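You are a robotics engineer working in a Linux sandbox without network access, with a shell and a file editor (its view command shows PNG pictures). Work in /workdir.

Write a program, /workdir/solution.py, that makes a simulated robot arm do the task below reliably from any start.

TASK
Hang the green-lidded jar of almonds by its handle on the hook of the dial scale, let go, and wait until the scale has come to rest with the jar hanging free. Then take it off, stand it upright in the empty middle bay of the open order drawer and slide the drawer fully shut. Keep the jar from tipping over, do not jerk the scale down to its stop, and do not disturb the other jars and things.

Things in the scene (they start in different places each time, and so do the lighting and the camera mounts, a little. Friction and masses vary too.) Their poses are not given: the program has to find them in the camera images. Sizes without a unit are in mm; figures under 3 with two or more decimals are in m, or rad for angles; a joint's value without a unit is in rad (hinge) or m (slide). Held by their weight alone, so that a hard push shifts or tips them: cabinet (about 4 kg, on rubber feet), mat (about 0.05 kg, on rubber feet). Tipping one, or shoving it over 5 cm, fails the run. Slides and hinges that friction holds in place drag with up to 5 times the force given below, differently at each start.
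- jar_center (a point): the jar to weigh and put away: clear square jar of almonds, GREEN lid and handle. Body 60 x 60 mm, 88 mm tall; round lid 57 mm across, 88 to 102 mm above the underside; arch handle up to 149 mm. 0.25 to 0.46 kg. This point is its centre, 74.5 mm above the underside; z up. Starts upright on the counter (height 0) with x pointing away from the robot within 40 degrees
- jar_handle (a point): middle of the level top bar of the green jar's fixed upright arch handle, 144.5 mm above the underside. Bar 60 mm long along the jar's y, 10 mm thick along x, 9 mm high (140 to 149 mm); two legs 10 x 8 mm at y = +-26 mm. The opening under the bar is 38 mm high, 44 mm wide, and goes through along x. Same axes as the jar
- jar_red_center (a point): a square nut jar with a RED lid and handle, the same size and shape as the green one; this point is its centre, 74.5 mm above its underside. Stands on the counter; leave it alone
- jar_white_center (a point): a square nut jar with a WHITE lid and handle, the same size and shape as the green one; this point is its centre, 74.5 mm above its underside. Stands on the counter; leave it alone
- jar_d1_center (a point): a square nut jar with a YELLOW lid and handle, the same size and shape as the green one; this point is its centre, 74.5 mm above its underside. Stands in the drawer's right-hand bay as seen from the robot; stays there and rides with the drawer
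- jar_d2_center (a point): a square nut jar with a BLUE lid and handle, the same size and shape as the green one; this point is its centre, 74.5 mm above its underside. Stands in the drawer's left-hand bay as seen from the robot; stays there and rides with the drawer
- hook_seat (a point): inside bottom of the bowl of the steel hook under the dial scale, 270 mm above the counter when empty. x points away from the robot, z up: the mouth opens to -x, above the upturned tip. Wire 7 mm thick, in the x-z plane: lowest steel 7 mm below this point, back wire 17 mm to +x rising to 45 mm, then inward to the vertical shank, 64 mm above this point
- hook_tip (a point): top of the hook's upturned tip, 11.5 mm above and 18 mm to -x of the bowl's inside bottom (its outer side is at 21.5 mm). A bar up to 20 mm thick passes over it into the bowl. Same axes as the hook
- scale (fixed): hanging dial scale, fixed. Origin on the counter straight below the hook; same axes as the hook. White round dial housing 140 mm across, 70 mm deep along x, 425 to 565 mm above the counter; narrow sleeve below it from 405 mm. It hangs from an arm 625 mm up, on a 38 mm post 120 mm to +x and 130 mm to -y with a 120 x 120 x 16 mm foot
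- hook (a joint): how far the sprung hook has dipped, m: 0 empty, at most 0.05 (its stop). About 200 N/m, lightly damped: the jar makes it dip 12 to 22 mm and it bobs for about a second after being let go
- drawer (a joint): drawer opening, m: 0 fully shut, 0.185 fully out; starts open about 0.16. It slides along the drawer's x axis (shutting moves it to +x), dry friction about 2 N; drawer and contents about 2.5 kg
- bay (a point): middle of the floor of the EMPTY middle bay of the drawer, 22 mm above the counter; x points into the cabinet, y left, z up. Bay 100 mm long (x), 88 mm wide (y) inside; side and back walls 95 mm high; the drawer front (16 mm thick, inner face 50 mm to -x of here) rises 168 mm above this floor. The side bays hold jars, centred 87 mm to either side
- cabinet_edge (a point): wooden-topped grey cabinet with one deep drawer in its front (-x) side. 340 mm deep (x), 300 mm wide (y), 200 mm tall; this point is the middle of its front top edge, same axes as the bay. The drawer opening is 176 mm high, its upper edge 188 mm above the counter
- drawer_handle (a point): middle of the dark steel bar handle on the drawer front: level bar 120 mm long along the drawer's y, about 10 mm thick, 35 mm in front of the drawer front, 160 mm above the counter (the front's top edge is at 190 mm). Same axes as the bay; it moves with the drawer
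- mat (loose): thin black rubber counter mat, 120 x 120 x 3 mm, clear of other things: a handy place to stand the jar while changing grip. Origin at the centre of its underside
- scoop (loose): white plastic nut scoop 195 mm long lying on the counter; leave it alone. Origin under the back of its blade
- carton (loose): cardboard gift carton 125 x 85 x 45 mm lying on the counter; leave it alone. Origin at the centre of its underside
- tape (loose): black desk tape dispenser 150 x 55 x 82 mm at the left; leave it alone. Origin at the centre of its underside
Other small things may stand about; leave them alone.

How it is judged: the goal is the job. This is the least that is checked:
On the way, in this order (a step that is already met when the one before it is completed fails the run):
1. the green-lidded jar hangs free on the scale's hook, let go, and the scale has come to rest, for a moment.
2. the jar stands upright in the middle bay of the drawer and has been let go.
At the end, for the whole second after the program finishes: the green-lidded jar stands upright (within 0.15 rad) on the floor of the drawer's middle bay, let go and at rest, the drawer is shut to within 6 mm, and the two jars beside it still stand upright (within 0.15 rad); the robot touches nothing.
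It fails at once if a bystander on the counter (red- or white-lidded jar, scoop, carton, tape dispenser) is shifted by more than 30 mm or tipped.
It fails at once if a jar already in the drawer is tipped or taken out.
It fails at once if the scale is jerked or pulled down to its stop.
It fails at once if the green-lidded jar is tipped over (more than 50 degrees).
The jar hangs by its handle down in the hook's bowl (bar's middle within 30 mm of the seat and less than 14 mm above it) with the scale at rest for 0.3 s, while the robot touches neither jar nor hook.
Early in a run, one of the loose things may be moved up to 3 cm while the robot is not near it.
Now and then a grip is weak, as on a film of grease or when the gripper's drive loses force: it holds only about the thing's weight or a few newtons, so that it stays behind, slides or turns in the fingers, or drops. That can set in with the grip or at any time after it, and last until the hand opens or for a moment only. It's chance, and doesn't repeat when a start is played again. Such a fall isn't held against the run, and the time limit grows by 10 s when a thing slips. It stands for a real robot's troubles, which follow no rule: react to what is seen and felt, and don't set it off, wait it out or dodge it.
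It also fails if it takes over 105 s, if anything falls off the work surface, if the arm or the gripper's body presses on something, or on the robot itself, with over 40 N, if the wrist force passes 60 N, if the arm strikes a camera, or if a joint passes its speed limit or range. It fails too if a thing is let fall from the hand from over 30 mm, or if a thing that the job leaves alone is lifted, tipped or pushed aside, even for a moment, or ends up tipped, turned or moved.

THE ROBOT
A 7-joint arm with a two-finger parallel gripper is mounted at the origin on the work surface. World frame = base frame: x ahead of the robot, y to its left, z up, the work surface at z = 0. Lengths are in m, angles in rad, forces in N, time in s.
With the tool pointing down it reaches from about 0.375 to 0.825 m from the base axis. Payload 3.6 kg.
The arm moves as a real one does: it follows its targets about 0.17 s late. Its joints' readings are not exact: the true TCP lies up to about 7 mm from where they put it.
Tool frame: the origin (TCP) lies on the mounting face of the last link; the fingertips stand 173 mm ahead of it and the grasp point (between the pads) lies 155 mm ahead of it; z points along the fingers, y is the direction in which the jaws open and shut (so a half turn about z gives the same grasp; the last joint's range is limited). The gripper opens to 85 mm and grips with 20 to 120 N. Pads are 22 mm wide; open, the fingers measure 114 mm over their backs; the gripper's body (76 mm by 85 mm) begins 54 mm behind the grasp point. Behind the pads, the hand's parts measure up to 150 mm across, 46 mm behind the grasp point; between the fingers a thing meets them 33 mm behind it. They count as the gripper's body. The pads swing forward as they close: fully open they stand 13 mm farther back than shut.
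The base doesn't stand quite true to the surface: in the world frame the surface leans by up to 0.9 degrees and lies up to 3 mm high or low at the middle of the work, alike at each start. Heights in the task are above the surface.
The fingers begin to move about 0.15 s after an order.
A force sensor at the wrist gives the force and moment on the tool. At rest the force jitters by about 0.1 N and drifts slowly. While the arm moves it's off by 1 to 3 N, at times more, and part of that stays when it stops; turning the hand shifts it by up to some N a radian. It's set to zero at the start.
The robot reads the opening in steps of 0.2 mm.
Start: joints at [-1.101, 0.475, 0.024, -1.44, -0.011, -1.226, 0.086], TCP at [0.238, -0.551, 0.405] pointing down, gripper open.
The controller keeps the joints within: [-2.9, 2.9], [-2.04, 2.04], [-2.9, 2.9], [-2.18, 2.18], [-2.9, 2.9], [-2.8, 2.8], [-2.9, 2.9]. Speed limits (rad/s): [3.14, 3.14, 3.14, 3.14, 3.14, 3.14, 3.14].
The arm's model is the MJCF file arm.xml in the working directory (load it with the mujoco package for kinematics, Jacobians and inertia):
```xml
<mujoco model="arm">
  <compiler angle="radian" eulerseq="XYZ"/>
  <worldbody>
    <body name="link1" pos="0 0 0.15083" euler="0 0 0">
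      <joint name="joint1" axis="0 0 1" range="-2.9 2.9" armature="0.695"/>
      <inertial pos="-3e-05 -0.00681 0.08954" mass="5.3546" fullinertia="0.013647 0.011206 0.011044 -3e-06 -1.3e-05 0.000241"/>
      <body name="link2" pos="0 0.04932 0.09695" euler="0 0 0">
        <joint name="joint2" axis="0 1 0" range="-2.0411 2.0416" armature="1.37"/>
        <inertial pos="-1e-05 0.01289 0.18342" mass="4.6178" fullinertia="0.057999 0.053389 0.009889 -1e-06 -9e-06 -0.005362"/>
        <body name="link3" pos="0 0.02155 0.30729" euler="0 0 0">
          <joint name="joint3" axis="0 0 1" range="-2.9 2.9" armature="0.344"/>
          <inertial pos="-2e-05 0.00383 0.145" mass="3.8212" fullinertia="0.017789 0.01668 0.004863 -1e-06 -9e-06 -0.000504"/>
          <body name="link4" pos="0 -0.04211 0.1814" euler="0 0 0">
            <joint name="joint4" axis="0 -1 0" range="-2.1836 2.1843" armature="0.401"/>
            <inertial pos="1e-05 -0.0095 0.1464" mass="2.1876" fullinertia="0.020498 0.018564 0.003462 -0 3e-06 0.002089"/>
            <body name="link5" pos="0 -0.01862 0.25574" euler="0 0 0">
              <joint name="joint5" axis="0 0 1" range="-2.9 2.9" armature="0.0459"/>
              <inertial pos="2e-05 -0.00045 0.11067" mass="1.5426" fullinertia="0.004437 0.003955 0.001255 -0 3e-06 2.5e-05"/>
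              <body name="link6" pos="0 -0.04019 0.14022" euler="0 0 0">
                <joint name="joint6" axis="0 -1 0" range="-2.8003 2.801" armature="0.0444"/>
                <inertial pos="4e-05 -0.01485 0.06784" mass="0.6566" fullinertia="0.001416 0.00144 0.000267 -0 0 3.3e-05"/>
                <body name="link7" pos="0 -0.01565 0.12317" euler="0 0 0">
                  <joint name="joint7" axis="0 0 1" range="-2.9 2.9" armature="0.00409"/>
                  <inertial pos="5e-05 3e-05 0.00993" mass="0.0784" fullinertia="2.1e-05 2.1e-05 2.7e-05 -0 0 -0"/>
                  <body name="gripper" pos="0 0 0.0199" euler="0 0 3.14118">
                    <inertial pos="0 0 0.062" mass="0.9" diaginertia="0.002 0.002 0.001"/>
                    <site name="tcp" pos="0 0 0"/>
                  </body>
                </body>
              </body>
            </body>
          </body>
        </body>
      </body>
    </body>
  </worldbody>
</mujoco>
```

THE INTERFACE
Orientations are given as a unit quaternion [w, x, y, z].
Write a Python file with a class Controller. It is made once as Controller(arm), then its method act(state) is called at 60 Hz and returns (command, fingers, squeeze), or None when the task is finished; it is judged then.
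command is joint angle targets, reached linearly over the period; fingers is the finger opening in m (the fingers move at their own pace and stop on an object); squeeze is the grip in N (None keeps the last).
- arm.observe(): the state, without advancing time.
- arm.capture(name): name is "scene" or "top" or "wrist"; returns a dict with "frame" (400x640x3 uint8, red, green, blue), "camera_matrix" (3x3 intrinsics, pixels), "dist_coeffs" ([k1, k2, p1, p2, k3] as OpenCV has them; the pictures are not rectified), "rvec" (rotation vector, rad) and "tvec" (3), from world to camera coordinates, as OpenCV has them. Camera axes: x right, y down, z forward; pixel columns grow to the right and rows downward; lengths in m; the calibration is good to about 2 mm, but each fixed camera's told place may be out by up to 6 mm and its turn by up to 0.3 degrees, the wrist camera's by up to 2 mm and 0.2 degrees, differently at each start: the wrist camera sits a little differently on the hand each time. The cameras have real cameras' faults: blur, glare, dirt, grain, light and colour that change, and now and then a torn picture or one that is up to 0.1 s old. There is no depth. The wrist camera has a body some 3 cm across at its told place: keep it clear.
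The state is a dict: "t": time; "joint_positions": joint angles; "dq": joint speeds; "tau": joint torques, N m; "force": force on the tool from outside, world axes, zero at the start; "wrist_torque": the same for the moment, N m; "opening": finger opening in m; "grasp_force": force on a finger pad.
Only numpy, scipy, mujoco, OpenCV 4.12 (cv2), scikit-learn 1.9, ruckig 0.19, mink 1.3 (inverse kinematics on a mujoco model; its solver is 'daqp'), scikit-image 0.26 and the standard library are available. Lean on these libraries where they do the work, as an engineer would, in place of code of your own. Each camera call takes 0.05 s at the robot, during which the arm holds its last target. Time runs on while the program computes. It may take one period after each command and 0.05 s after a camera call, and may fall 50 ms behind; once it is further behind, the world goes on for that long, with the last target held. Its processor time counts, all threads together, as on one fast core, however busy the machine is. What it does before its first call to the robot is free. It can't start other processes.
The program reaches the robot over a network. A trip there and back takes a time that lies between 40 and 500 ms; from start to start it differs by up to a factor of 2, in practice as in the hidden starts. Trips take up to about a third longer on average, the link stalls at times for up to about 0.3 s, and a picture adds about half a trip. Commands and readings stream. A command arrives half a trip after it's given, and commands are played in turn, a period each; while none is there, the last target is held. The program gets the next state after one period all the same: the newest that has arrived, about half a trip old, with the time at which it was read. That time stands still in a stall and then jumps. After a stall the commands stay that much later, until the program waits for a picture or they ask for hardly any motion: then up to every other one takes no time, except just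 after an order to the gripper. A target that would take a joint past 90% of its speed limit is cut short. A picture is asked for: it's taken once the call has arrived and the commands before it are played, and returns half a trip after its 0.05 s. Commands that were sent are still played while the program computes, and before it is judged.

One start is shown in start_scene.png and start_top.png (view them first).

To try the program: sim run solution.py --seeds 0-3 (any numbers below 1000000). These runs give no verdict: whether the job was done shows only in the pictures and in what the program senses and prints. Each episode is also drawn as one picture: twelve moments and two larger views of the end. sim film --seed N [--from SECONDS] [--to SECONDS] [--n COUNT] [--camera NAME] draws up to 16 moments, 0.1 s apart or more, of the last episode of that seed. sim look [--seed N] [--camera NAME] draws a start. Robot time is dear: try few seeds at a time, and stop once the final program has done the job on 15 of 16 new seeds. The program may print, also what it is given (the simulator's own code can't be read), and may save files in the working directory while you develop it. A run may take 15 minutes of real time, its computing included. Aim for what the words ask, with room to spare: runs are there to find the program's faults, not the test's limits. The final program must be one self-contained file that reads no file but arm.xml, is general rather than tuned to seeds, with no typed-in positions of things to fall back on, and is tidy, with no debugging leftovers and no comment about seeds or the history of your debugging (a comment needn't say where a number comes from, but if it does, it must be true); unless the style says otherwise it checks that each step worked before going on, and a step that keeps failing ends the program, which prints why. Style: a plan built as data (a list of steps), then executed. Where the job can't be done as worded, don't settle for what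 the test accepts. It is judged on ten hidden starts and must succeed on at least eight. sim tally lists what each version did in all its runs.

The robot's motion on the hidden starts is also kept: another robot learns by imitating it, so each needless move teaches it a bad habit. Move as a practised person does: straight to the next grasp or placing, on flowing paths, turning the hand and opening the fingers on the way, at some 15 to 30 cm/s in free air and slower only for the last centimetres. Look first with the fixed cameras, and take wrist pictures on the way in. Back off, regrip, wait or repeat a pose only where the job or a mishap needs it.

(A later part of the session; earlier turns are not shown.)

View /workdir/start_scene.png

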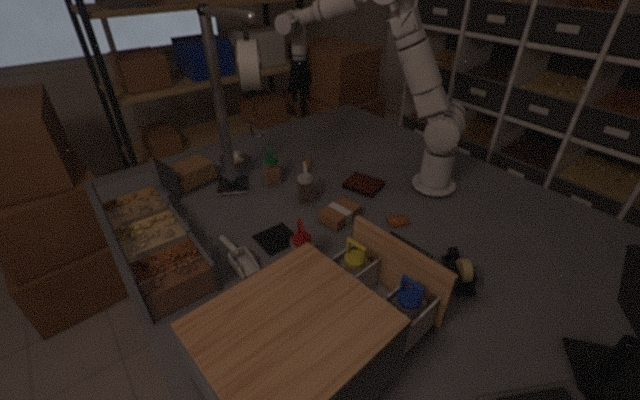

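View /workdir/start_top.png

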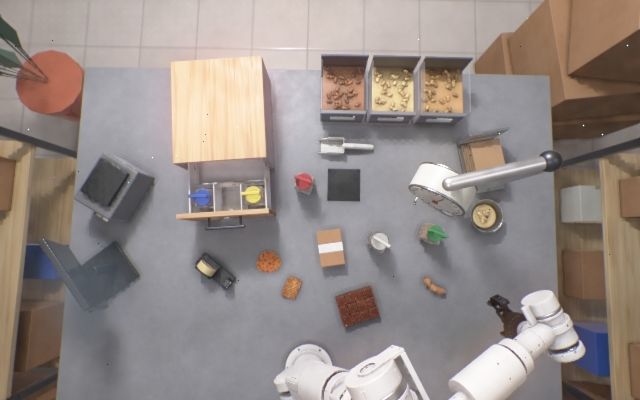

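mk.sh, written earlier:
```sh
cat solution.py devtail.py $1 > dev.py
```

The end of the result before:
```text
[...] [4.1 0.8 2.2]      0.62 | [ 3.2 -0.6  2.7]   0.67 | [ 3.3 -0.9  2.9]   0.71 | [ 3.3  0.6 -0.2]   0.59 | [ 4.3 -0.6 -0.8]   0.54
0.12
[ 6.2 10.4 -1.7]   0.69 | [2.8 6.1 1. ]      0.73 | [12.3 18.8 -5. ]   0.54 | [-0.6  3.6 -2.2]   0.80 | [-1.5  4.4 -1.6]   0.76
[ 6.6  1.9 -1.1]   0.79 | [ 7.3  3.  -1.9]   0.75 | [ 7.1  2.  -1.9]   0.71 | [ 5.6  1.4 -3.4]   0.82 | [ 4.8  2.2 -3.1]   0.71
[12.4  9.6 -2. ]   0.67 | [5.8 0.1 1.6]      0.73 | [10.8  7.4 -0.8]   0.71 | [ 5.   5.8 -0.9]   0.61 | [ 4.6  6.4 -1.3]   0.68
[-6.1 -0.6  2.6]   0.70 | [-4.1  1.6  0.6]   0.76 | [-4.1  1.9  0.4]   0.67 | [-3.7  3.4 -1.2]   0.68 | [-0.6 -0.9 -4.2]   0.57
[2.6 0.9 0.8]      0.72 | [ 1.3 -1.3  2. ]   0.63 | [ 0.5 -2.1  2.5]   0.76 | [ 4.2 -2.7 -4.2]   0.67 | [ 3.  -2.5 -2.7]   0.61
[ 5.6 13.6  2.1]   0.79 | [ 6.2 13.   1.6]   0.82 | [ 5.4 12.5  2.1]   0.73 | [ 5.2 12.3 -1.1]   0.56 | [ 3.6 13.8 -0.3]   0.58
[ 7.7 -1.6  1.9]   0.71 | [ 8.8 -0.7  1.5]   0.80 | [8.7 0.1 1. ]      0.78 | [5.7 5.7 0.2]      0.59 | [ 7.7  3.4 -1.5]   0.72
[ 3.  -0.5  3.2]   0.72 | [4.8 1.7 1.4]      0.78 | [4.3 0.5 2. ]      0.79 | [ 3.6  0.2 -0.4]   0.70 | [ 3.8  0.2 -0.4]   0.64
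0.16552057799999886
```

```bash
cd /workdir && cat -n solution.py | sed -n 1,520p
```

```bash
cd /workdir && cat -n solution.py | sed -n 521,1100p
```

```bash
cd /workdir && cat devtail.py mk.sh ed.py t11.py; ls; ls data | wc -l; sim tally
```

```text
     1	"""Weigh the green-lidded jar on the hanging scale, stand it in the drawer and shut the drawer.
     2	
     3	The hand pinches one corner of the jar's handle and leans sideways over it. That one grip leaves
     4	the middle of the bar free for the hook, passes under the scale's housing and fits into the bay.
     5	The top camera gives the layout; the wrist camera corrects it at the jar, the hook and the bay.
     6	
     7	Poses are 4x4 matrices. The hand's frame is the tool's, moved to the grasp point. The jar's frame
     8	lies in its underside, with y towards the gripped corner. The scale's, the cabinet's and the
     9	drawer's frames lie on the counter, below the hook, the front top edge and the bay's middle.
    10	"""
    11	import itertools
    12	from collections import Counter, deque
    13	from contextlib import suppress
    14	from enum import Enum
    15	from typing import Callable, NamedTuple
    16	
    17	import cv2
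    18	import mink
    19	import mujoco
    20	import numpy as np
    21	from scipy.interpolate import BSpline
    22	from scipy.optimize import least_squares
    23	from scipy.spatial.transform import Rotation
    24	from skimage.measure import find_contours
    25	
    26	cv2.setNumThreads(1)
    27	EX, EY, EZ = np.eye(3)
    28	FLIP = np.diag([1.0, -1.0, -1.0, 1.0])
    29	
    30	
    31	class Failure(Exception):
    32	    """A step did not work."""
    33	
    34	
    35	class Unseen(Failure):
    36	    """A picture does not show what it should."""
    37	
    38	
    39	class Lost(Failure):
    40	    """The jar is neither in the fingers nor where it should be."""
    41	
    42	
    43	class Crooked(Failure):
    44	    """The jar is held, but has slid or turned too far to go on with."""
    45	
    46	
    47	def require(condition, problem, kind=Failure):
    48	    if not condition:
    49	        raise kind(problem)
    50	
    51	
    52	# ---------------------------------------------------------------- geometry
    53	
    54	def pose(position=(0, 0, 0), rotvec=(0, 0, 0)):
    55	    T = np.eye(4)
    56	    T[:3, :3] = cv2.Rodrigues(np.asarray(rotvec, float))[0]
    57	    T[:3, 3] = position
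    58	    return T
    59	
    60	
    61	def apply(T, points):
    62	    return np.asarray(points) @ T[:3, :3].T + T[:3, 3]
    63	
    64	
    65	def relative(frame, T):
    66	    return np.linalg.inv(frame) @ T
    67	
    68	
    69	def distance(a, b):
    70	    return np.linalg.norm((a - b)[:3, 3])
    71	
    72	
    73	def mean_pose(poses):
    74	    poses = np.array(poses)
    75	    return pose(poses[:, :3, 3].mean(0), Rotation.from_matrix(poses[:, :3, :3]).mean().as_rotvec())
    76	
    77	
    78	def leaning(angle):
    79	    """The hand pointing down with its jaws along x, leaning over to +y by the angle, its camera on the low side."""
    80	    return pose(rotvec=-angle * EX) @ pose(rotvec=np.pi / 2 * EZ) @ FLIP
    81	
    82	
    83	def yaw_of(T):
    84	    return np.arctan2(T[1, 0], T[0, 0])
    85	
    86	
    87	def tilt_of(T):
    88	    return np.arccos(np.clip(T[2, 2], -1, 1))
    89	
    90	
    91	def bearing(point):
    92	    return np.arctan2(point[1], point[0])
    93	
    94	
    95	def wrap(angle):
    96	    return (angle + np.pi) % (2 * np.pi) - np.pi
    97	
    98	
    99	def corners(low, high):
   100	    return np.array(list(itertools.product(*zip(low, high))), float)
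   101	
   102	
   103	def arc(centre, u, v, radius, start=0.0, stop=2 * np.pi, n=24):
   104	    angles = np.linspace(start, stop, n + 1)[:, None]
   105	    return np.asarray(centre) + radius * (np.cos(angles) * u + np.sin(angles) * v)
   106	
   107	
   108	def edges(*polylines, step=0.012):
   109	    """Short segments (n, 2, 3) that follow the polylines."""
   110	    segments = []
   111	    for line in polylines:
   112	        for a, b in itertools.pairwise(np.asarray(line, float)):
   113	            segments += itertools.pairwise(np.linspace(a, b, max(1, round(np.linalg.norm(b - a) / step)) + 1))
   114	    return np.array(segments)
   115	
   116	
   117	# ---------------------------------------------------------------- sizes and settings
   118	
   119	RATE = 60
   120	GRASP_AHEAD = 0.155
   121	BAR = np.array([0, 0, 0.14])  # middle of the underside of the jar's handle bar
   122	LID = np.array([0, 0, 0.095])
   123	BODY = np.array([0, 0, 0.044])
   124	SEAT = np.array([0, 0, 0.27])
   125	POST = np.array([0.12, -0.13, 0.625])
   126	HUB = np.array([-0.037, 0, 0.495])  # red hub of the dial's needle
   127	SPRING = 200.0
   128	BAY_FLOOR, BAY_WALL = 0.022, 0.117
   129	BAY_WHEN_SHUT = 0.05  # x of the bay in the cabinet's frame
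   130	DRAWER_HANDLE = np.array([-0.101, 0, 0.16])
   131	
   132	CAMERA_ON_HAND = pose((0.0761, -0.0251, -0.1246), np.pi / 2 * EZ) @ pose(rotvec=np.radians(-17.52) * EX)
   133	HALF_TURN = pose(rotvec=np.pi * EZ)
   134	GRIP = pose((0, 0.032, 0.137)) @ leaning(np.radians(32))  # hand in the jar's frame
   135	WIDE, AJAR, NARROW, SHUT = 0.08, 0.055, 0.026, 0.0
   136	EMPTY = 0.004  # an opening below which the fingers hold nothing
   137	SQUEEZE = 80.0
   138	FAST, NEAR, SLOW, CREEP = 0.25, 0.12, 0.06, 0.012
   139	BLEND_TICKS = 22
   140	ROOM = 0.04  # clearance that free moves try to keep
   141	BUMP = 12.0  # change of force that stops a move
   142	THREAD_HEIGHT = 0.0215  # of the bar over the seat, with the hook midway between bar and lid
   143	MAX_TRIES = 4
   144	
   145	
   146	# ---------------------------------------------------------------- seeing
   147	
   148	def scale_edges():
   149	    along = POST * (1, 1, 0) / np.hypot(*POST[:2])
   150	    across, over_hook = np.cross(EZ, along), POST[2] * EZ
   151	    ball = arc(POST, EX, EY, 0.023, n=16)
   152	    arm = [(over_hook + side * across, POST - 0.03 * along + side * across) for side in (-0.008, 0.008)]
   153	    arm_end = arc(over_hook - 0.021 * along, across, -along, 0.012, 0, np.pi, n=6)
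   154	    dial = arc((-0.0345, 0, 0.495), EY, EZ, 0.0645, n=32)
   155	    back_rim = arc((0.024, 0, 0.495), EY, EZ, 0.066, 0.3, 1.3, n=6)
   156	    return edges(ball, *arm, arm_end, dial, back_rim)
   157	
   158	
   159	def drawer_edges():
   160	    front = [[(x, -0.145, 0.19), (x, 0.145, 0.19)] for x in (-0.066, -0.05)]
   161	    handle = [[DRAWER_HANDLE + (x, y, 0) for y in (-0.06, 0.06)] for x in (-0.0053, 0.0053)]
   162	    posts = [[(x, side * y, 0.16) for x in (-0.095, -0.075)] for side in (-1, 1) for y in (0.046, 0.054)]
   163	    back = [[(x, -0.12, 0.117), (x, 0.12, 0.117)] for x in (0.05, 0.054)]
   164	    dividers = [[(x, side * y, 0.117) for x in (-0.04, 0.05)] for side in (-1, 1) for y in (0.044, 0.0475)]
   165	    return np.vstack([edges(*front, *back, step=0.01), edges(*handle, *posts, *dividers, step=0.005)])
   166	
   167	
   168	SCALE_EDGES, DRAWER_EDGES = scale_edges(), drawer_edges()
   169	CABINET_EDGES = edges([(x, y, 0.2) for x, y in [(0, -0.15), (0, 0.15), (0.34, 0.15), (0.34, -0.15), (0, -0.15)]])
   170	HOOK_WIRE = edges([SEAT + (x / 1000, 0, z / 1000) for x, z in [
   171	    (-18, 8), (-12.4, -1.5), (-8, -3.5), (8.8, -3.5), (13.2, 0.2), (17, 14), (17, 38), (11, 52), (0, 63.4)]], step=0.002)
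   172	JAR_TOP_EDGES = edges(arc(0.1 * EZ, EX, EY, 0.0285), *[[(x, -0.03, 0.149), (x, 0.03, 0.149)] for x in (-0.005, 0.005)], step=0.005)
   173	JAR_SIDE_EDGES = edges(*[[(x, 0.028, 0.06), (x, 0.028, 0.006)] for x in (-0.029, 0.029)],
   174	                       *[[(-0.024, y, z), (0.024, y, z)] for y, z in [(0.027, 0.003), (0.0255, 0.0045)]],
   175	                       arc(0.0887 * EZ, EX, EY, 0.028, 0.15, 3.0), arc(0.1012 * EZ, EX, EY, 0.028, -0.3, 3.7), step=0.003)
   176	# The lid and the handle as their rounded edges make them look.
   177	GREEN_PARTS = [np.vstack([arc(z * EZ, EX, EY, radius, n=32) for z, radius in [(0.088, 0.0265), (0.0895, 0.028), (0.102, 0.028)]]),
   178	               corners((-0.0044, -0.03, 0.14), (0.0044, 0.03, 0.149)),
   179	               corners((-0.0044, -0.03, 0.102), (0.0044, -0.022, 0.14)),
   180	               corners((-0.0044, 0.022, 0.102), (0.0044, 0.03, 0.14))]
   181	
   182	
   183	class Picture:
   184	    def __init__(self, shot):
   185	        self.rgb = shot["frame"].astype(np.float32)
   186	        self.K, self.distortion = shot["camera_matrix"], shot["dist_coeffs"]
   187	        self.from_world = pose(shot["tvec"], shot["rvec"])
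   188	        self.eye = np.linalg.inv(self.from_world)[:3, 3]
   189	        self.hand = np.linalg.inv(CAMERA_ON_HAND @ self.from_world)  # if this is a wrist picture
   190	        self.tensors = {}
   191	
   192	    def project(self, points):
   193	        local = apply(self.from_world, points)
   194	        xy = local[..., :2] / np.maximum(local[..., 2:], 1e-3)
   195	        r2 = np.minimum((xy * xy).sum(-1, keepdims=True), 1.5)
   196	        k1, k2, _, _, k3 = self.distortion
   197	        return xy * (1 + r2 * (k1 + r2 * (k2 + r2 * k3))) * self.K.diagonal()[:2] + self.K[:2, 2]
   198	
   199	    def on_level(self, pixels, height):
   200	        """The world points at the given height that are seen at the pixels."""
   201	        xy = cv2.undistortPoints(np.asarray(pixels, float).reshape(-1, 1, 2), self.K, self.distortion)[:, 0]
   202	        rays = np.c_[xy, np.ones(len(xy))] @ self.from_world[:3, :3]
   203	        return self.eye + rays * (height - self.eye[2]) / rays[:, 2:]
   204	
   205	    def tint(self, colour, blur):
   206	        r, g, b = cv2.split(cv2.GaussianBlur(self.rgb, (0, 0), blur))
   207	        excess = {"red": r - g, "green": g - np.maximum(r, b), "blue": b - np.maximum(r, g),
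   208	                  "yellow": np.minimum(r, g) - b - np.abs(r - g)}[colour]
   209	        return excess / (np.maximum(np.maximum(r, g), b) + 20)
   210	
   211	    def spots(self, response, height, count):
   212	        """World points, within the arm's reach, of the strongest peaks of a response image."""
   213	        rows, cols = np.nonzero(response == cv2.dilate(response, np.ones((19, 19))))
   214	        strongest = np.argsort(-response[rows, cols])[:60]
   215	        points = self.on_level(np.c_[cols, rows][strongest], height)
   216	        radius = np.hypot(points[:, 0], points[:, 1])
   217	        points = points[(radius > 0.3) & (radius < 0.9) & (points[:, 0] > 0)][:count]
   218	        require(len(points), "nothing of the colour looked for is in view", Unseen)
   219	        return points
   220	
   221	    def edge_scores(self, model, poses, blur):
   222	        """How clearly (up to 1) the picture shows the model's edges at each of the poses."""
   223	        if blur not in self.tensors:
   224	            smooth = cv2.GaussianBlur(np.sqrt(self.rgb + 8), (0, 0), blur)
   225	            gx, gy = (cv2.Sobel(smooth, -1, *order, scale=blur / 8) for order in ((1, 0), (0, 1)))
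   226	            self.tensors[blur] = cv2.merge([cv2.transform(g, np.ones((1, 3))) for g in (gx * gx, gx * gy, gy * gy)])
   227	        points = model.reshape(-1, 3) @ poses[:, :3, :3].transpose(0, 2, 1) + poses[:, None, :3, 3]
   228	        pixels = self.project(points).astype(np.float32)
   229	        a, b = pixels[:, 0::2], pixels[:, 1::2]
   230	        xx, xy, yy = cv2.split(cv2.remap(self.tensors[blur], (a + b) / 2, None, cv2.INTER_LINEAR))
   231	        tx, ty = np.moveaxis(b - a, -1, 0)
   232	        across = (xx * ty * ty - 2 * xy * tx * ty + yy * tx * tx) / (tx * tx + ty * ty + 1e-9)
   233	        strength = np.sqrt(np.maximum(across, 0)) - np.sqrt(np.maximum(xx + yy - across, 0))
   234	        return (strength / (np.abs(strength) + 0.6)).mean(1)
   235	
   236	    def match(self, model, guess, spans, steps, blurs=(2.0, 1.0), pivot=(0, 0, 0)):
   237	        """The pose near the guess at which the model's edges show best, and its score.
   238	
   239	        Spans and steps of the search are shifts along and turns about the guess's axes through the pivot."""
   240	        steps = np.array(steps, float)
   241	
   242	        def best_around(T, reach, blur):
   243	            axes = [step * np.arange(-n, n + 1) for step, n in zip(steps, reach)]
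   244	            offsets = np.stack(np.meshgrid(*axes), -1).reshape(-1, 6)
   245	            moves = np.tile(np.eye(4), (len(offsets), 1, 1))
   246	            moves[:, :3, :3] = Rotation.from_rotvec(offsets[:, 3:]).as_matrix()
   247	            moves[:, :3, 3] = offsets[:, :3] + pivot - moves[:, :3, :3] @ pivot
   248	            scores = self.edge_scores(model, T @ moves, blur)
   249	            return T @ moves[scores.argmax()], scores.max(), offsets[scores.argmax()].any()
   250	
   251	        best, score, _ = best_around(guess, np.rint(spans / np.maximum(steps, 1e-9)), blurs[0])
   252	        for _ in range(3):
   253	            steps /= 2
   254	            for _ in range(5):
   255	                best, score, moved = best_around(best, np.sign(steps), blurs[1])
   256	                if not moved:
   257	                    break
   258	        return best, score
   259	
   260	    def silhouette(self, part, T):
   261	        points = self.project(apply(T, part))
   262	        return points[cv2.convexHull(points.astype(np.float32), returnPoints=False)[:, 0]]
   263	
   264	    def distance_outside(self, parts, T, pixels):
   265	        """Signed distances of the pixels from the silhouette of convex parts placed at T."""
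   266	        distance = np.inf
   267	        for part in parts:
   268	            hull = self.silhouette(part, T)
   269	            sides = np.roll(hull, -1, 0) - hull
   270	            normals = sides[:, ::-1] * (1, -1) / np.linalg.norm(sides, axis=1, keepdims=True)
   271	            distance = np.minimum(distance, (pixels @ normals.T - (hull * normals).sum(1)).max(1))
   272	        return distance
   273	
   274	
   275	def find_scale(top):
   276	    red = top.tint("red", 1.2)
   277	    ring = cv2.circle(np.zeros((15, 15), np.uint8), (7, 7), 7, 1)
   278	    for hub in top.spots(red - cv2.dilate(red, ring), HUB[2], 5):
   279	        scale, score = top.match(SCALE_EDGES, pose(hub, bearing(hub) * EZ) @ pose(-HUB), (0.003, 0.003, 0, 0, 0, 0.8),
   280	                                 (0.003, 0.003, 0, 0, 0, 0.033), (1.0, 1.0), HUB)
   281	        if score > 0.22:
   282	            return scale
   283	    raise Unseen("the scale is not to be seen")
   284	
   285	
   286	def find_jar(top):
   287	    lid = top.spots(top.tint("green", 3.0), 0.11, 1)[0]
   288	    jar, score = top.match(JAR_TOP_EDGES, pose(lid * (1, 1, 0), bearing(lid) * EZ), (0.006, 0.006, 0, 0, 0, np.pi / 2),
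   289	                           (0.002, 0.002, 0, 0, 0, 0.12), (0.7, 0.7))
   290	    require(score > 0.1, "the green-lidded jar is not to be seen", Unseen)
   291	    return jar
   292	
   293	
   294	def find_cabinet(top):
   295	    """The cabinet's and the drawer's frames, starting from the two jars that flank the bay."""
   296	    blues, yellows = (top.spots(top.tint(colour, 3.0), 0.12, 8) for colour in ("blue", "yellow"))
   297	    for blue, yellow in itertools.product(blues, yellows):
   298	        if abs(np.linalg.norm(blue - yellow) - 0.174) < 0.025 and bearing(blue) > bearing(yellow):
   299	            bay = (blue + yellow) / 2
   300	            guess = pose(bay * (1, 1, 0), (bearing(blue - yellow) - np.pi / 2) * EZ) @ pose(0.11 * EX)
   301	            cabinet, score = top.match(CABINET_EDGES, guess, (0.03, 0.018, 0, 0, 0, 0.15), (0.006, 0.006, 0, 0, 0, 0.03))
   302	            if score > 0.25:
   303	                return cabinet, cabinet @ pose(relative(cabinet, pose(bay))[0, 3] * EX)
   304	    raise Unseen("the drawer is not to be seen")
   305	
   306	
   307	def fit_hook(wrist, scale):
   308	    """The scale's frame, corrected by the outline of the hook's wire."""
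   309	    eye = apply(np.linalg.inv(scale), wrist.eye)
   310	    sideways = np.cross(HOOK_WIRE[:, 1] - HOOK_WIRE[:, 0], HOOK_WIRE.mean(1) - eye)
   311	    sideways = 0.0035 * (sideways / np.linalg.norm(sideways, axis=1, keepdims=True))[:, None]
   312	    outline = np.vstack([HOOK_WIRE + sideways, HOOK_WIRE - sideways])
   313	    scale, score = wrist.match(outline, scale, (0.02, 0.02, 0.012, 0, 0, 0), (0.002, 0.0025, 0.002, 0, 0, 0), (1.5, 0.8))
   314	    require(score > 0.2, "the hook is not to be seen", Unseen)
   315	    return scale
   316	
   317	
   318	def fit_drawer(wrist, drawer, cabinet):
   319	    """The drawer's and the cabinet's frames, corrected by their edges."""
   320	    opening = relative(drawer, cabinet)
   321	    drawer, score = wrist.match(DRAWER_EDGES, drawer, (0.018, 0.018, 0.012, 0, 0, 0), (0.002, 0.003, 0.004, 0, 0, 0.015))
   322	    require(score > 0.15, "the bay is not to be seen", Unseen)
   323	    return drawer, wrist.match(CABINET_EDGES, drawer @ opening, (0.015, 0, 0, 0, 0, 0), (0.0015, 0, 0, 0, 0, 0))[0]
   324	
   325	
   326	def clear_of_fingers(wrist, opening, pixels):
   327	    gap, tip = opening / 2, 0.018 - 0.013 * (opening / 0.085) ** 2
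   328	    pads = [corners((-0.012, side * gap, -0.035), (0.012, side * (gap + 0.015), tip)) for side in (-1, 1)]
   329	    links = [corners((-0.018, side * (gap - 0.003), -0.06), (0.018, side * (gap + 0.03), tip - 0.04)) for side in (-1, 1)]
   330	    return (wrist.distance_outside(pads + links, wrist.hand, pixels) > 4) & (pixels[:, 1] < len(wrist.rgb) - 20)
   331	
   332	
   333	def green_outline(wrist, near):
   334	    """Points on the outline of the green patches near a world point."""
   335	    tint = wrist.tint("green", 0.7)
   336	    _, labels, stats, centres = cv2.connectedComponentsWithStats((tint > 0.08).astype(np.uint8))
   337	    reach = 0.09 * wrist.K[0, 0] / np.linalg.norm(near - wrist.eye)
   338	    chosen = (stats[:, cv2.CC_STAT_AREA] > 150) & (np.linalg.norm(centres - wrist.project(near), axis=1) < reach)
   339	    chosen[0] = False
   340	    blob = chosen[labels]
   341	    require(blob.any(), "the green lid is not where it should be", Unseen)
   342	    around = cv2.dilate(blob.astype(np.uint8), np.ones((7, 7)))
   343	    outline = np.vstack(find_contours(tint * around, np.median(tint[blob]) / 2))[:, ::-1]
   344	    return outline[::max(1, len(outline) // 250)]
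   345	
   346	
   347	def sharp_outline(wrist, jar):
   348	    """The strongest edge points across the silhouette of the jar's lid and handle; colour alone blurs them."""
   349	    points, normals = [], []
   350	    for part in GREEN_PARTS:
   351	        hull = wrist.silhouette(part, jar)
   352	        segments = edges(np.vstack([hull, hull[0]]), step=3)
   353	        along = segments[:, 1] - segments[:, 0]
   354	        points.append(segments.mean(1))
   355	        normals.append(along[:, ::-1] * (1, -1) / np.linalg.norm(along, axis=1, keepdims=True))
   356	    points, normals = np.vstack(points), np.vstack(normals)
   357	    outer = wrist.distance_outside(GREEN_PARTS, jar, points + 4 * normals) > 3
   358	    points, normals = points[outer], normals[outer]
   359	    offsets = np.linspace(-5, 5, 41)
   360	    across = (points[:, None] + offsets[:, None] * normals[:, None]).astype(np.float32)
   361	    colours = cv2.remap(cv2.GaussianBlur(wrist.rgb, (0, 0), 0.8), across, None, cv2.INTER_LINEAR)
   362	    change = np.linalg.norm(colours[:, 4:] - colours[:, :-4], axis=2) * np.exp(-(offsets[2:-2] / 6) ** 2)
   363	    return points + offsets[2:-2][change.argmax(1), None] * normals
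   364	
   365	
   366	def fit_free_jar(wrist, opening, guess, sway):
   367	    """The pose of a jar that is not held, from the outline of its lid and handle; sway is how far it may tilt."""
   368	    spread = np.array([0.03, 0.03, 0.03, sway, sway, 0.3])
   369	    lid = pose(apply(guess, LID))
   370	
   371	    def moved(x):
   372	        return lid @ pose(*np.split(x * spread, 2)) @ relative(lid, guess)
   373	
   374	    def residuals(x, outline, tolerance):
   375	        distance = wrist.distance_outside(GREEN_PARTS, moved(x), outline) / tolerance
   376	        return np.r_[np.sign(distance) * np.sqrt(np.log1p(distance ** 2)), 2 * x]
   377	
   378	    def fit(x, outline, tolerances):
   379	        outline = outline[clear_of_fingers(wrist, opening, outline)]
   380	        require(len(outline) > 40, "too little of the green lid shows", Unseen)
   381	        for tolerance in tolerances:
   382	            x = least_squares(residuals, x, args=(outline, tolerance), max_nfev=12, ftol=1e-3).x
   383	        return x, np.mean(np.abs(wrist.distance_outside(GREEN_PARTS, moved(x), outline)) < 2)
   384	
   385	    x, agreement = fit(np.zeros(6), green_outline(wrist, apply(guess, LID)), (15, 3))
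   386	    require(agreement > 0.35, "the green lid's outline does not fit", Unseen)
   387	    for _ in range(2):
   388	        x, agreement = fit(x, sharp_outline(wrist, moved(x)), (1,))
   389	    require(agreement > 0.6, "the green lid's edges do not fit", Unseen)
   390	    return moved(x)
   391	
   392	
   393	def find_green(picture):
   394	    """Roughly where the lid is, whether the jar stands or lies."""
   395	    tint = picture.tint("green", 3.0)
   396	    lid = picture.spots(tint, 0.06, 1)[0]
   397	    u, v = np.rint(picture.project(lid)).astype(int).clip(0, (639, 399))
   398	    require(tint[v, u] > 0.1, "the green lid is not to be seen", Unseen)
   399	    return lid
   400	
   401	
   402	def fit_fallen_jar(wrist, opening, counter):
   403	    """The pose of a jar that may stand or lie any way round on a counter of the given height."""
   404	    seen = wrist.project(find_green(wrist))
   405	    outline = green_outline(wrist, wrist.on_level(seen, 0.06)[0])
   406	    middle = np.array([0, 0, 0.115])
   407	    postures = [(pose(), middle[2]), (pose(rotvec=np.pi / 2 * EX), 0.03), (pose(rotvec=np.pi / 2 * EY), 0.03)]
   408	    guesses = []
   409	    for posture, height in postures:
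   410	        centre = wrist.on_level(outline.mean(0), counter + height)[0]
   411	        poses = [pose(centre, yaw * EZ) @ posture @ pose(-middle) for yaw in np.arange(24) * np.pi / 12]
   412	        guesses += sorted(poses, key=lambda T: np.abs(wrist.distance_outside(GREEN_PARTS, T, outline)).mean())[:3]
   413	    fits = []
   414	    for guess in guesses:
   415	        with suppress(Unseen):
   416	            fits.append(fit_free_jar(wrist, opening, guess, 0.002))
   417	    require(fits, "the jar's pose cannot be made out", Unseen)
   418	    return min(fits, key=lambda T: np.minimum(np.abs(wrist.distance_outside(GREEN_PARTS, T, outline)), 8).mean())
   419	
   420	
   421	def fit_held_jar(wrist, guess):
   422	    """The pose of the jar in the fingers, where it can slide down and turn about the pinch."""
   423	    pinch = GRIP[:3, 3]
   424	    middle = guess @ pose(pinch, 0.12 * EX) @ pose(-pinch - 0.0105 * EZ)
   425	    jar, score = wrist.match(JAR_SIDE_EDGES, middle, (0.003, 0, 0.0165, 0.2, 0, 0), (0.0015, 0, 0.0015, 0.0125, 0, 0),
   426	                             (1.5, 1.0), pinch)
   427	    u, v = np.rint(wrist.project(apply(jar, arc(LID, EX, EY, 0.0285, 0.5, 2.6)))).astype(int).T
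   428	    require(score > 0.2 and np.median(wrist.tint("green", 1.0)[v.clip(0, 399), u.clip(0, 639)]) > 0.08,
   429	            "the jar is not to be seen in the fingers", Unseen)
   430	    return jar
   431	
   432	
   433	# ---------------------------------------------------------------- arm model and paths
   434	
   435	BOX, CYLINDER, CAPSULE = mujoco.mjtGeom.mjGEOM_BOX, mujoco.mjtGeom.mjGEOM_CYLINDER, mujoco.mjtGeom.mjGEOM_CAPSULE
   436	ROBOT_SHAPES = {
   437	    "link4": [(CAPSULE, 0.052, (0, -0.02, 0), (0, -0.02, 0.23))],
   438	    "link5": [(CAPSULE, 0.04, (0, 0, 0), (0, 0, 0.14)), (CYLINDER, 0.039, (0, -0.073, 0.14), (0, 0.06, 0.14))],
   439	    "link6": [(CYLINDER, 0.038, (0, -0.016, 0), (0, -0.016, 0.143))],
   440	    "gripper": [(CYLINDER, 0.04, (0, 0, 0), (0, 0, 0.06)),
   441	                (BOX, (-0.038, -0.043, 0.04), (0.038, 0.043, 0.101)),
   442	                (BOX, (-0.015, -0.068, 0.06), (0.015, 0.068, 0.095)),
   443	                (BOX, (-0.015, -0.045, 0.095), (0.015, 0.045, 0.125)),
   444	                (BOX, (-0.011, -0.025, 0.125), (0.011, 0.025, 0.173)),
   445	                (CAPSULE, 0.02, (0.076, -0.025, 0.03), (0.03, -0.025, 0.01))],
   446	}
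   447	JAR_SHAPES = [(BOX, (-0.03, -0.03, 0), (0.03, 0.03, 0.102))]
   448	OBSTACLE_SHAPES = {
   449	    "scale": [(CYLINDER, 0.07, (-0.035, 0, 0.495), (0.035, 0, 0.495)),
   450	              (CAPSULE, 0.012, (0, 0, 0.417), (0, 0, 0.625)),
   451	              (CAPSULE, 0.008, (0, 0, 0.335), (0, 0, 0.41)),
   452	              (CAPSULE, 0.013, (-0.015, 0.015, 0.625), POST),
   453	              (CAPSULE, 0.022, POST * (1, 1, 0), POST)],
   454	    "hook": [(BOX, (-0.022, -0.004, 0.263), (0.021, 0.004, 0.33))],
   455	    "cabinet": [(BOX, (0, -0.15, 0), (0.34, 0.15, 0.2))],
   456	    "drawer": [(BOX, (-0.066, -0.15, 0), (-0.05, 0.15, 0.19)),
   457	               (BOX, (-0.107, -0.065, 0.155), (-0.066, 0.065, 0.165)),
   458	               (BOX, (-0.05, -0.135, 0), (0.11, 0.135, 0.117)),
   459	               (BOX, (-0.03, -0.117, 0), (0.03, -0.057, 0.171)),
   460	               (BOX, (-0.03, 0.057, 0), (0.03, 0.117, 0.171))],
   461	}
   462	
   463	
   464	def to_coords(T):
   465	    """A hand pose as [x, y, z, heading, tilt, lean], in which paths are interpolated."""
   466	    heading, tilt, lean = Rotation.from_matrix((T @ FLIP)[:3, :3]).as_euler("ZYX")
   467	    outward = bearing(T[:3, 3])
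   468	    return np.r_[T[:3, 3], outward + wrap(heading - outward), tilt, lean]
   469	
   470	
   471	def to_poses(coords):
   472	    poses = np.tile(np.eye(4), (len(coords), 1, 1))
   473	    poses[:, :3, :3] = Rotation.from_euler("ZYX", coords[:, 3:]).as_matrix()
   474	    poses[:, :3, 3] = coords[:, :3]
   475	    return poses @ FLIP
   476	
   477	
   478	def timed(start, legs):
   479	    """Hand coords for each period along the legs [(pose or curve, speed)], with corners and speed changes blended."""
   480	    points, times = np.array([start]), np.zeros(1)
   481	    for target, speed in legs:
   482	        piece = np.vstack([points[-1], to_coords(target) if target.shape == (4, 4) else target])
   483	        lengths = np.linalg.norm(np.diff(piece, axis=0) * (1, 1, 1, 0.15, 0.15, 0.15), axis=1)
   484	        points, times = np.vstack([points, piece[1:]]), np.r_[times, times[-1] + np.cumsum(lengths) / speed]
   485	    window = np.hanning(BLEND_TICKS + 2)[1:-1]
   486	    ticks = np.arange(1 - BLEND_TICKS, times[-1] * RATE + BLEND_TICKS) / RATE
   487	    return np.transpose([np.convolve(np.interp(ticks, times, c), window / window.sum(), "valid") for c in points.T])
   488	
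   489	
   490	def quaternion(T):
   491	    return Rotation.from_matrix(T[:3, :3]).as_quat(scalar_first=True)
   492	
   493	
   494	def add_shapes(spec, body, shapes, **options):
   495	    for kind, *size in shapes:
   496	        if kind == BOX:  # as a mesh, since the box-box collider gives false distances within a margin
   497	            mesh = spec.add_mesh(name=f"box{len(spec.meshes)}", uservert=corners(*size).ravel())
   498	            body.add_geom(type=mujoco.mjtGeom.mjGEOM_MESH, meshname=mesh.name, **options)
   499	        else:
   500	            body.add_geom(type=kind, size=(size[0], 0, 0), fromto=np.r_[size[1], size[2]], **options)
   501	
   502	
   503	class Kinematics:
   504	    """The arm, with rough shapes for itself, the held jar and what they must keep clear of."""
   505	
   506	    def __init__(self):
   507	        spec = mujoco.MjSpec.from_file("arm.xml")
   508	        spec.body("gripper").add_site(name="grasp", pos=GRASP_AHEAD * EZ)
   509	        for name, shapes in ROBOT_SHAPES.items():
   510	            add_shapes(spec, spec.body(name), shapes, contype=1, conaffinity=0, margin=ROOM)
   511	        add_shapes(spec, spec.body("gripper").add_body(name="held", pos=EZ), JAR_SHAPES, contype=2, conaffinity=0, margin=ROOM)
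   512	        for name, shapes in OBSTACLE_SHAPES.items():
   513	            add_shapes(spec, spec.worldbody.add_body(name=name, mocap=True), shapes, contype=0, conaffinity=3)
   514	        self.model = spec.compile()
   515	        self.data = mujoco.MjData(self.model)
   516	        self.configuration = mink.Configuration(self.model)
   517	        self.reach_task = mink.FrameTask("grasp", "site", position_cost=1.0, orientation_cost=0.3)
   518	        self.elbow_task = mink.PostureTask(self.model, cost=[0, 0, 0.01, 0, 0, 0, 0])
   519	        self.elbow_task.set_target(np.zeros(7))
   520	        self.limits = [mink.ConfigurationLimit(self.model, min_distance_from_limits=0.04)]
```

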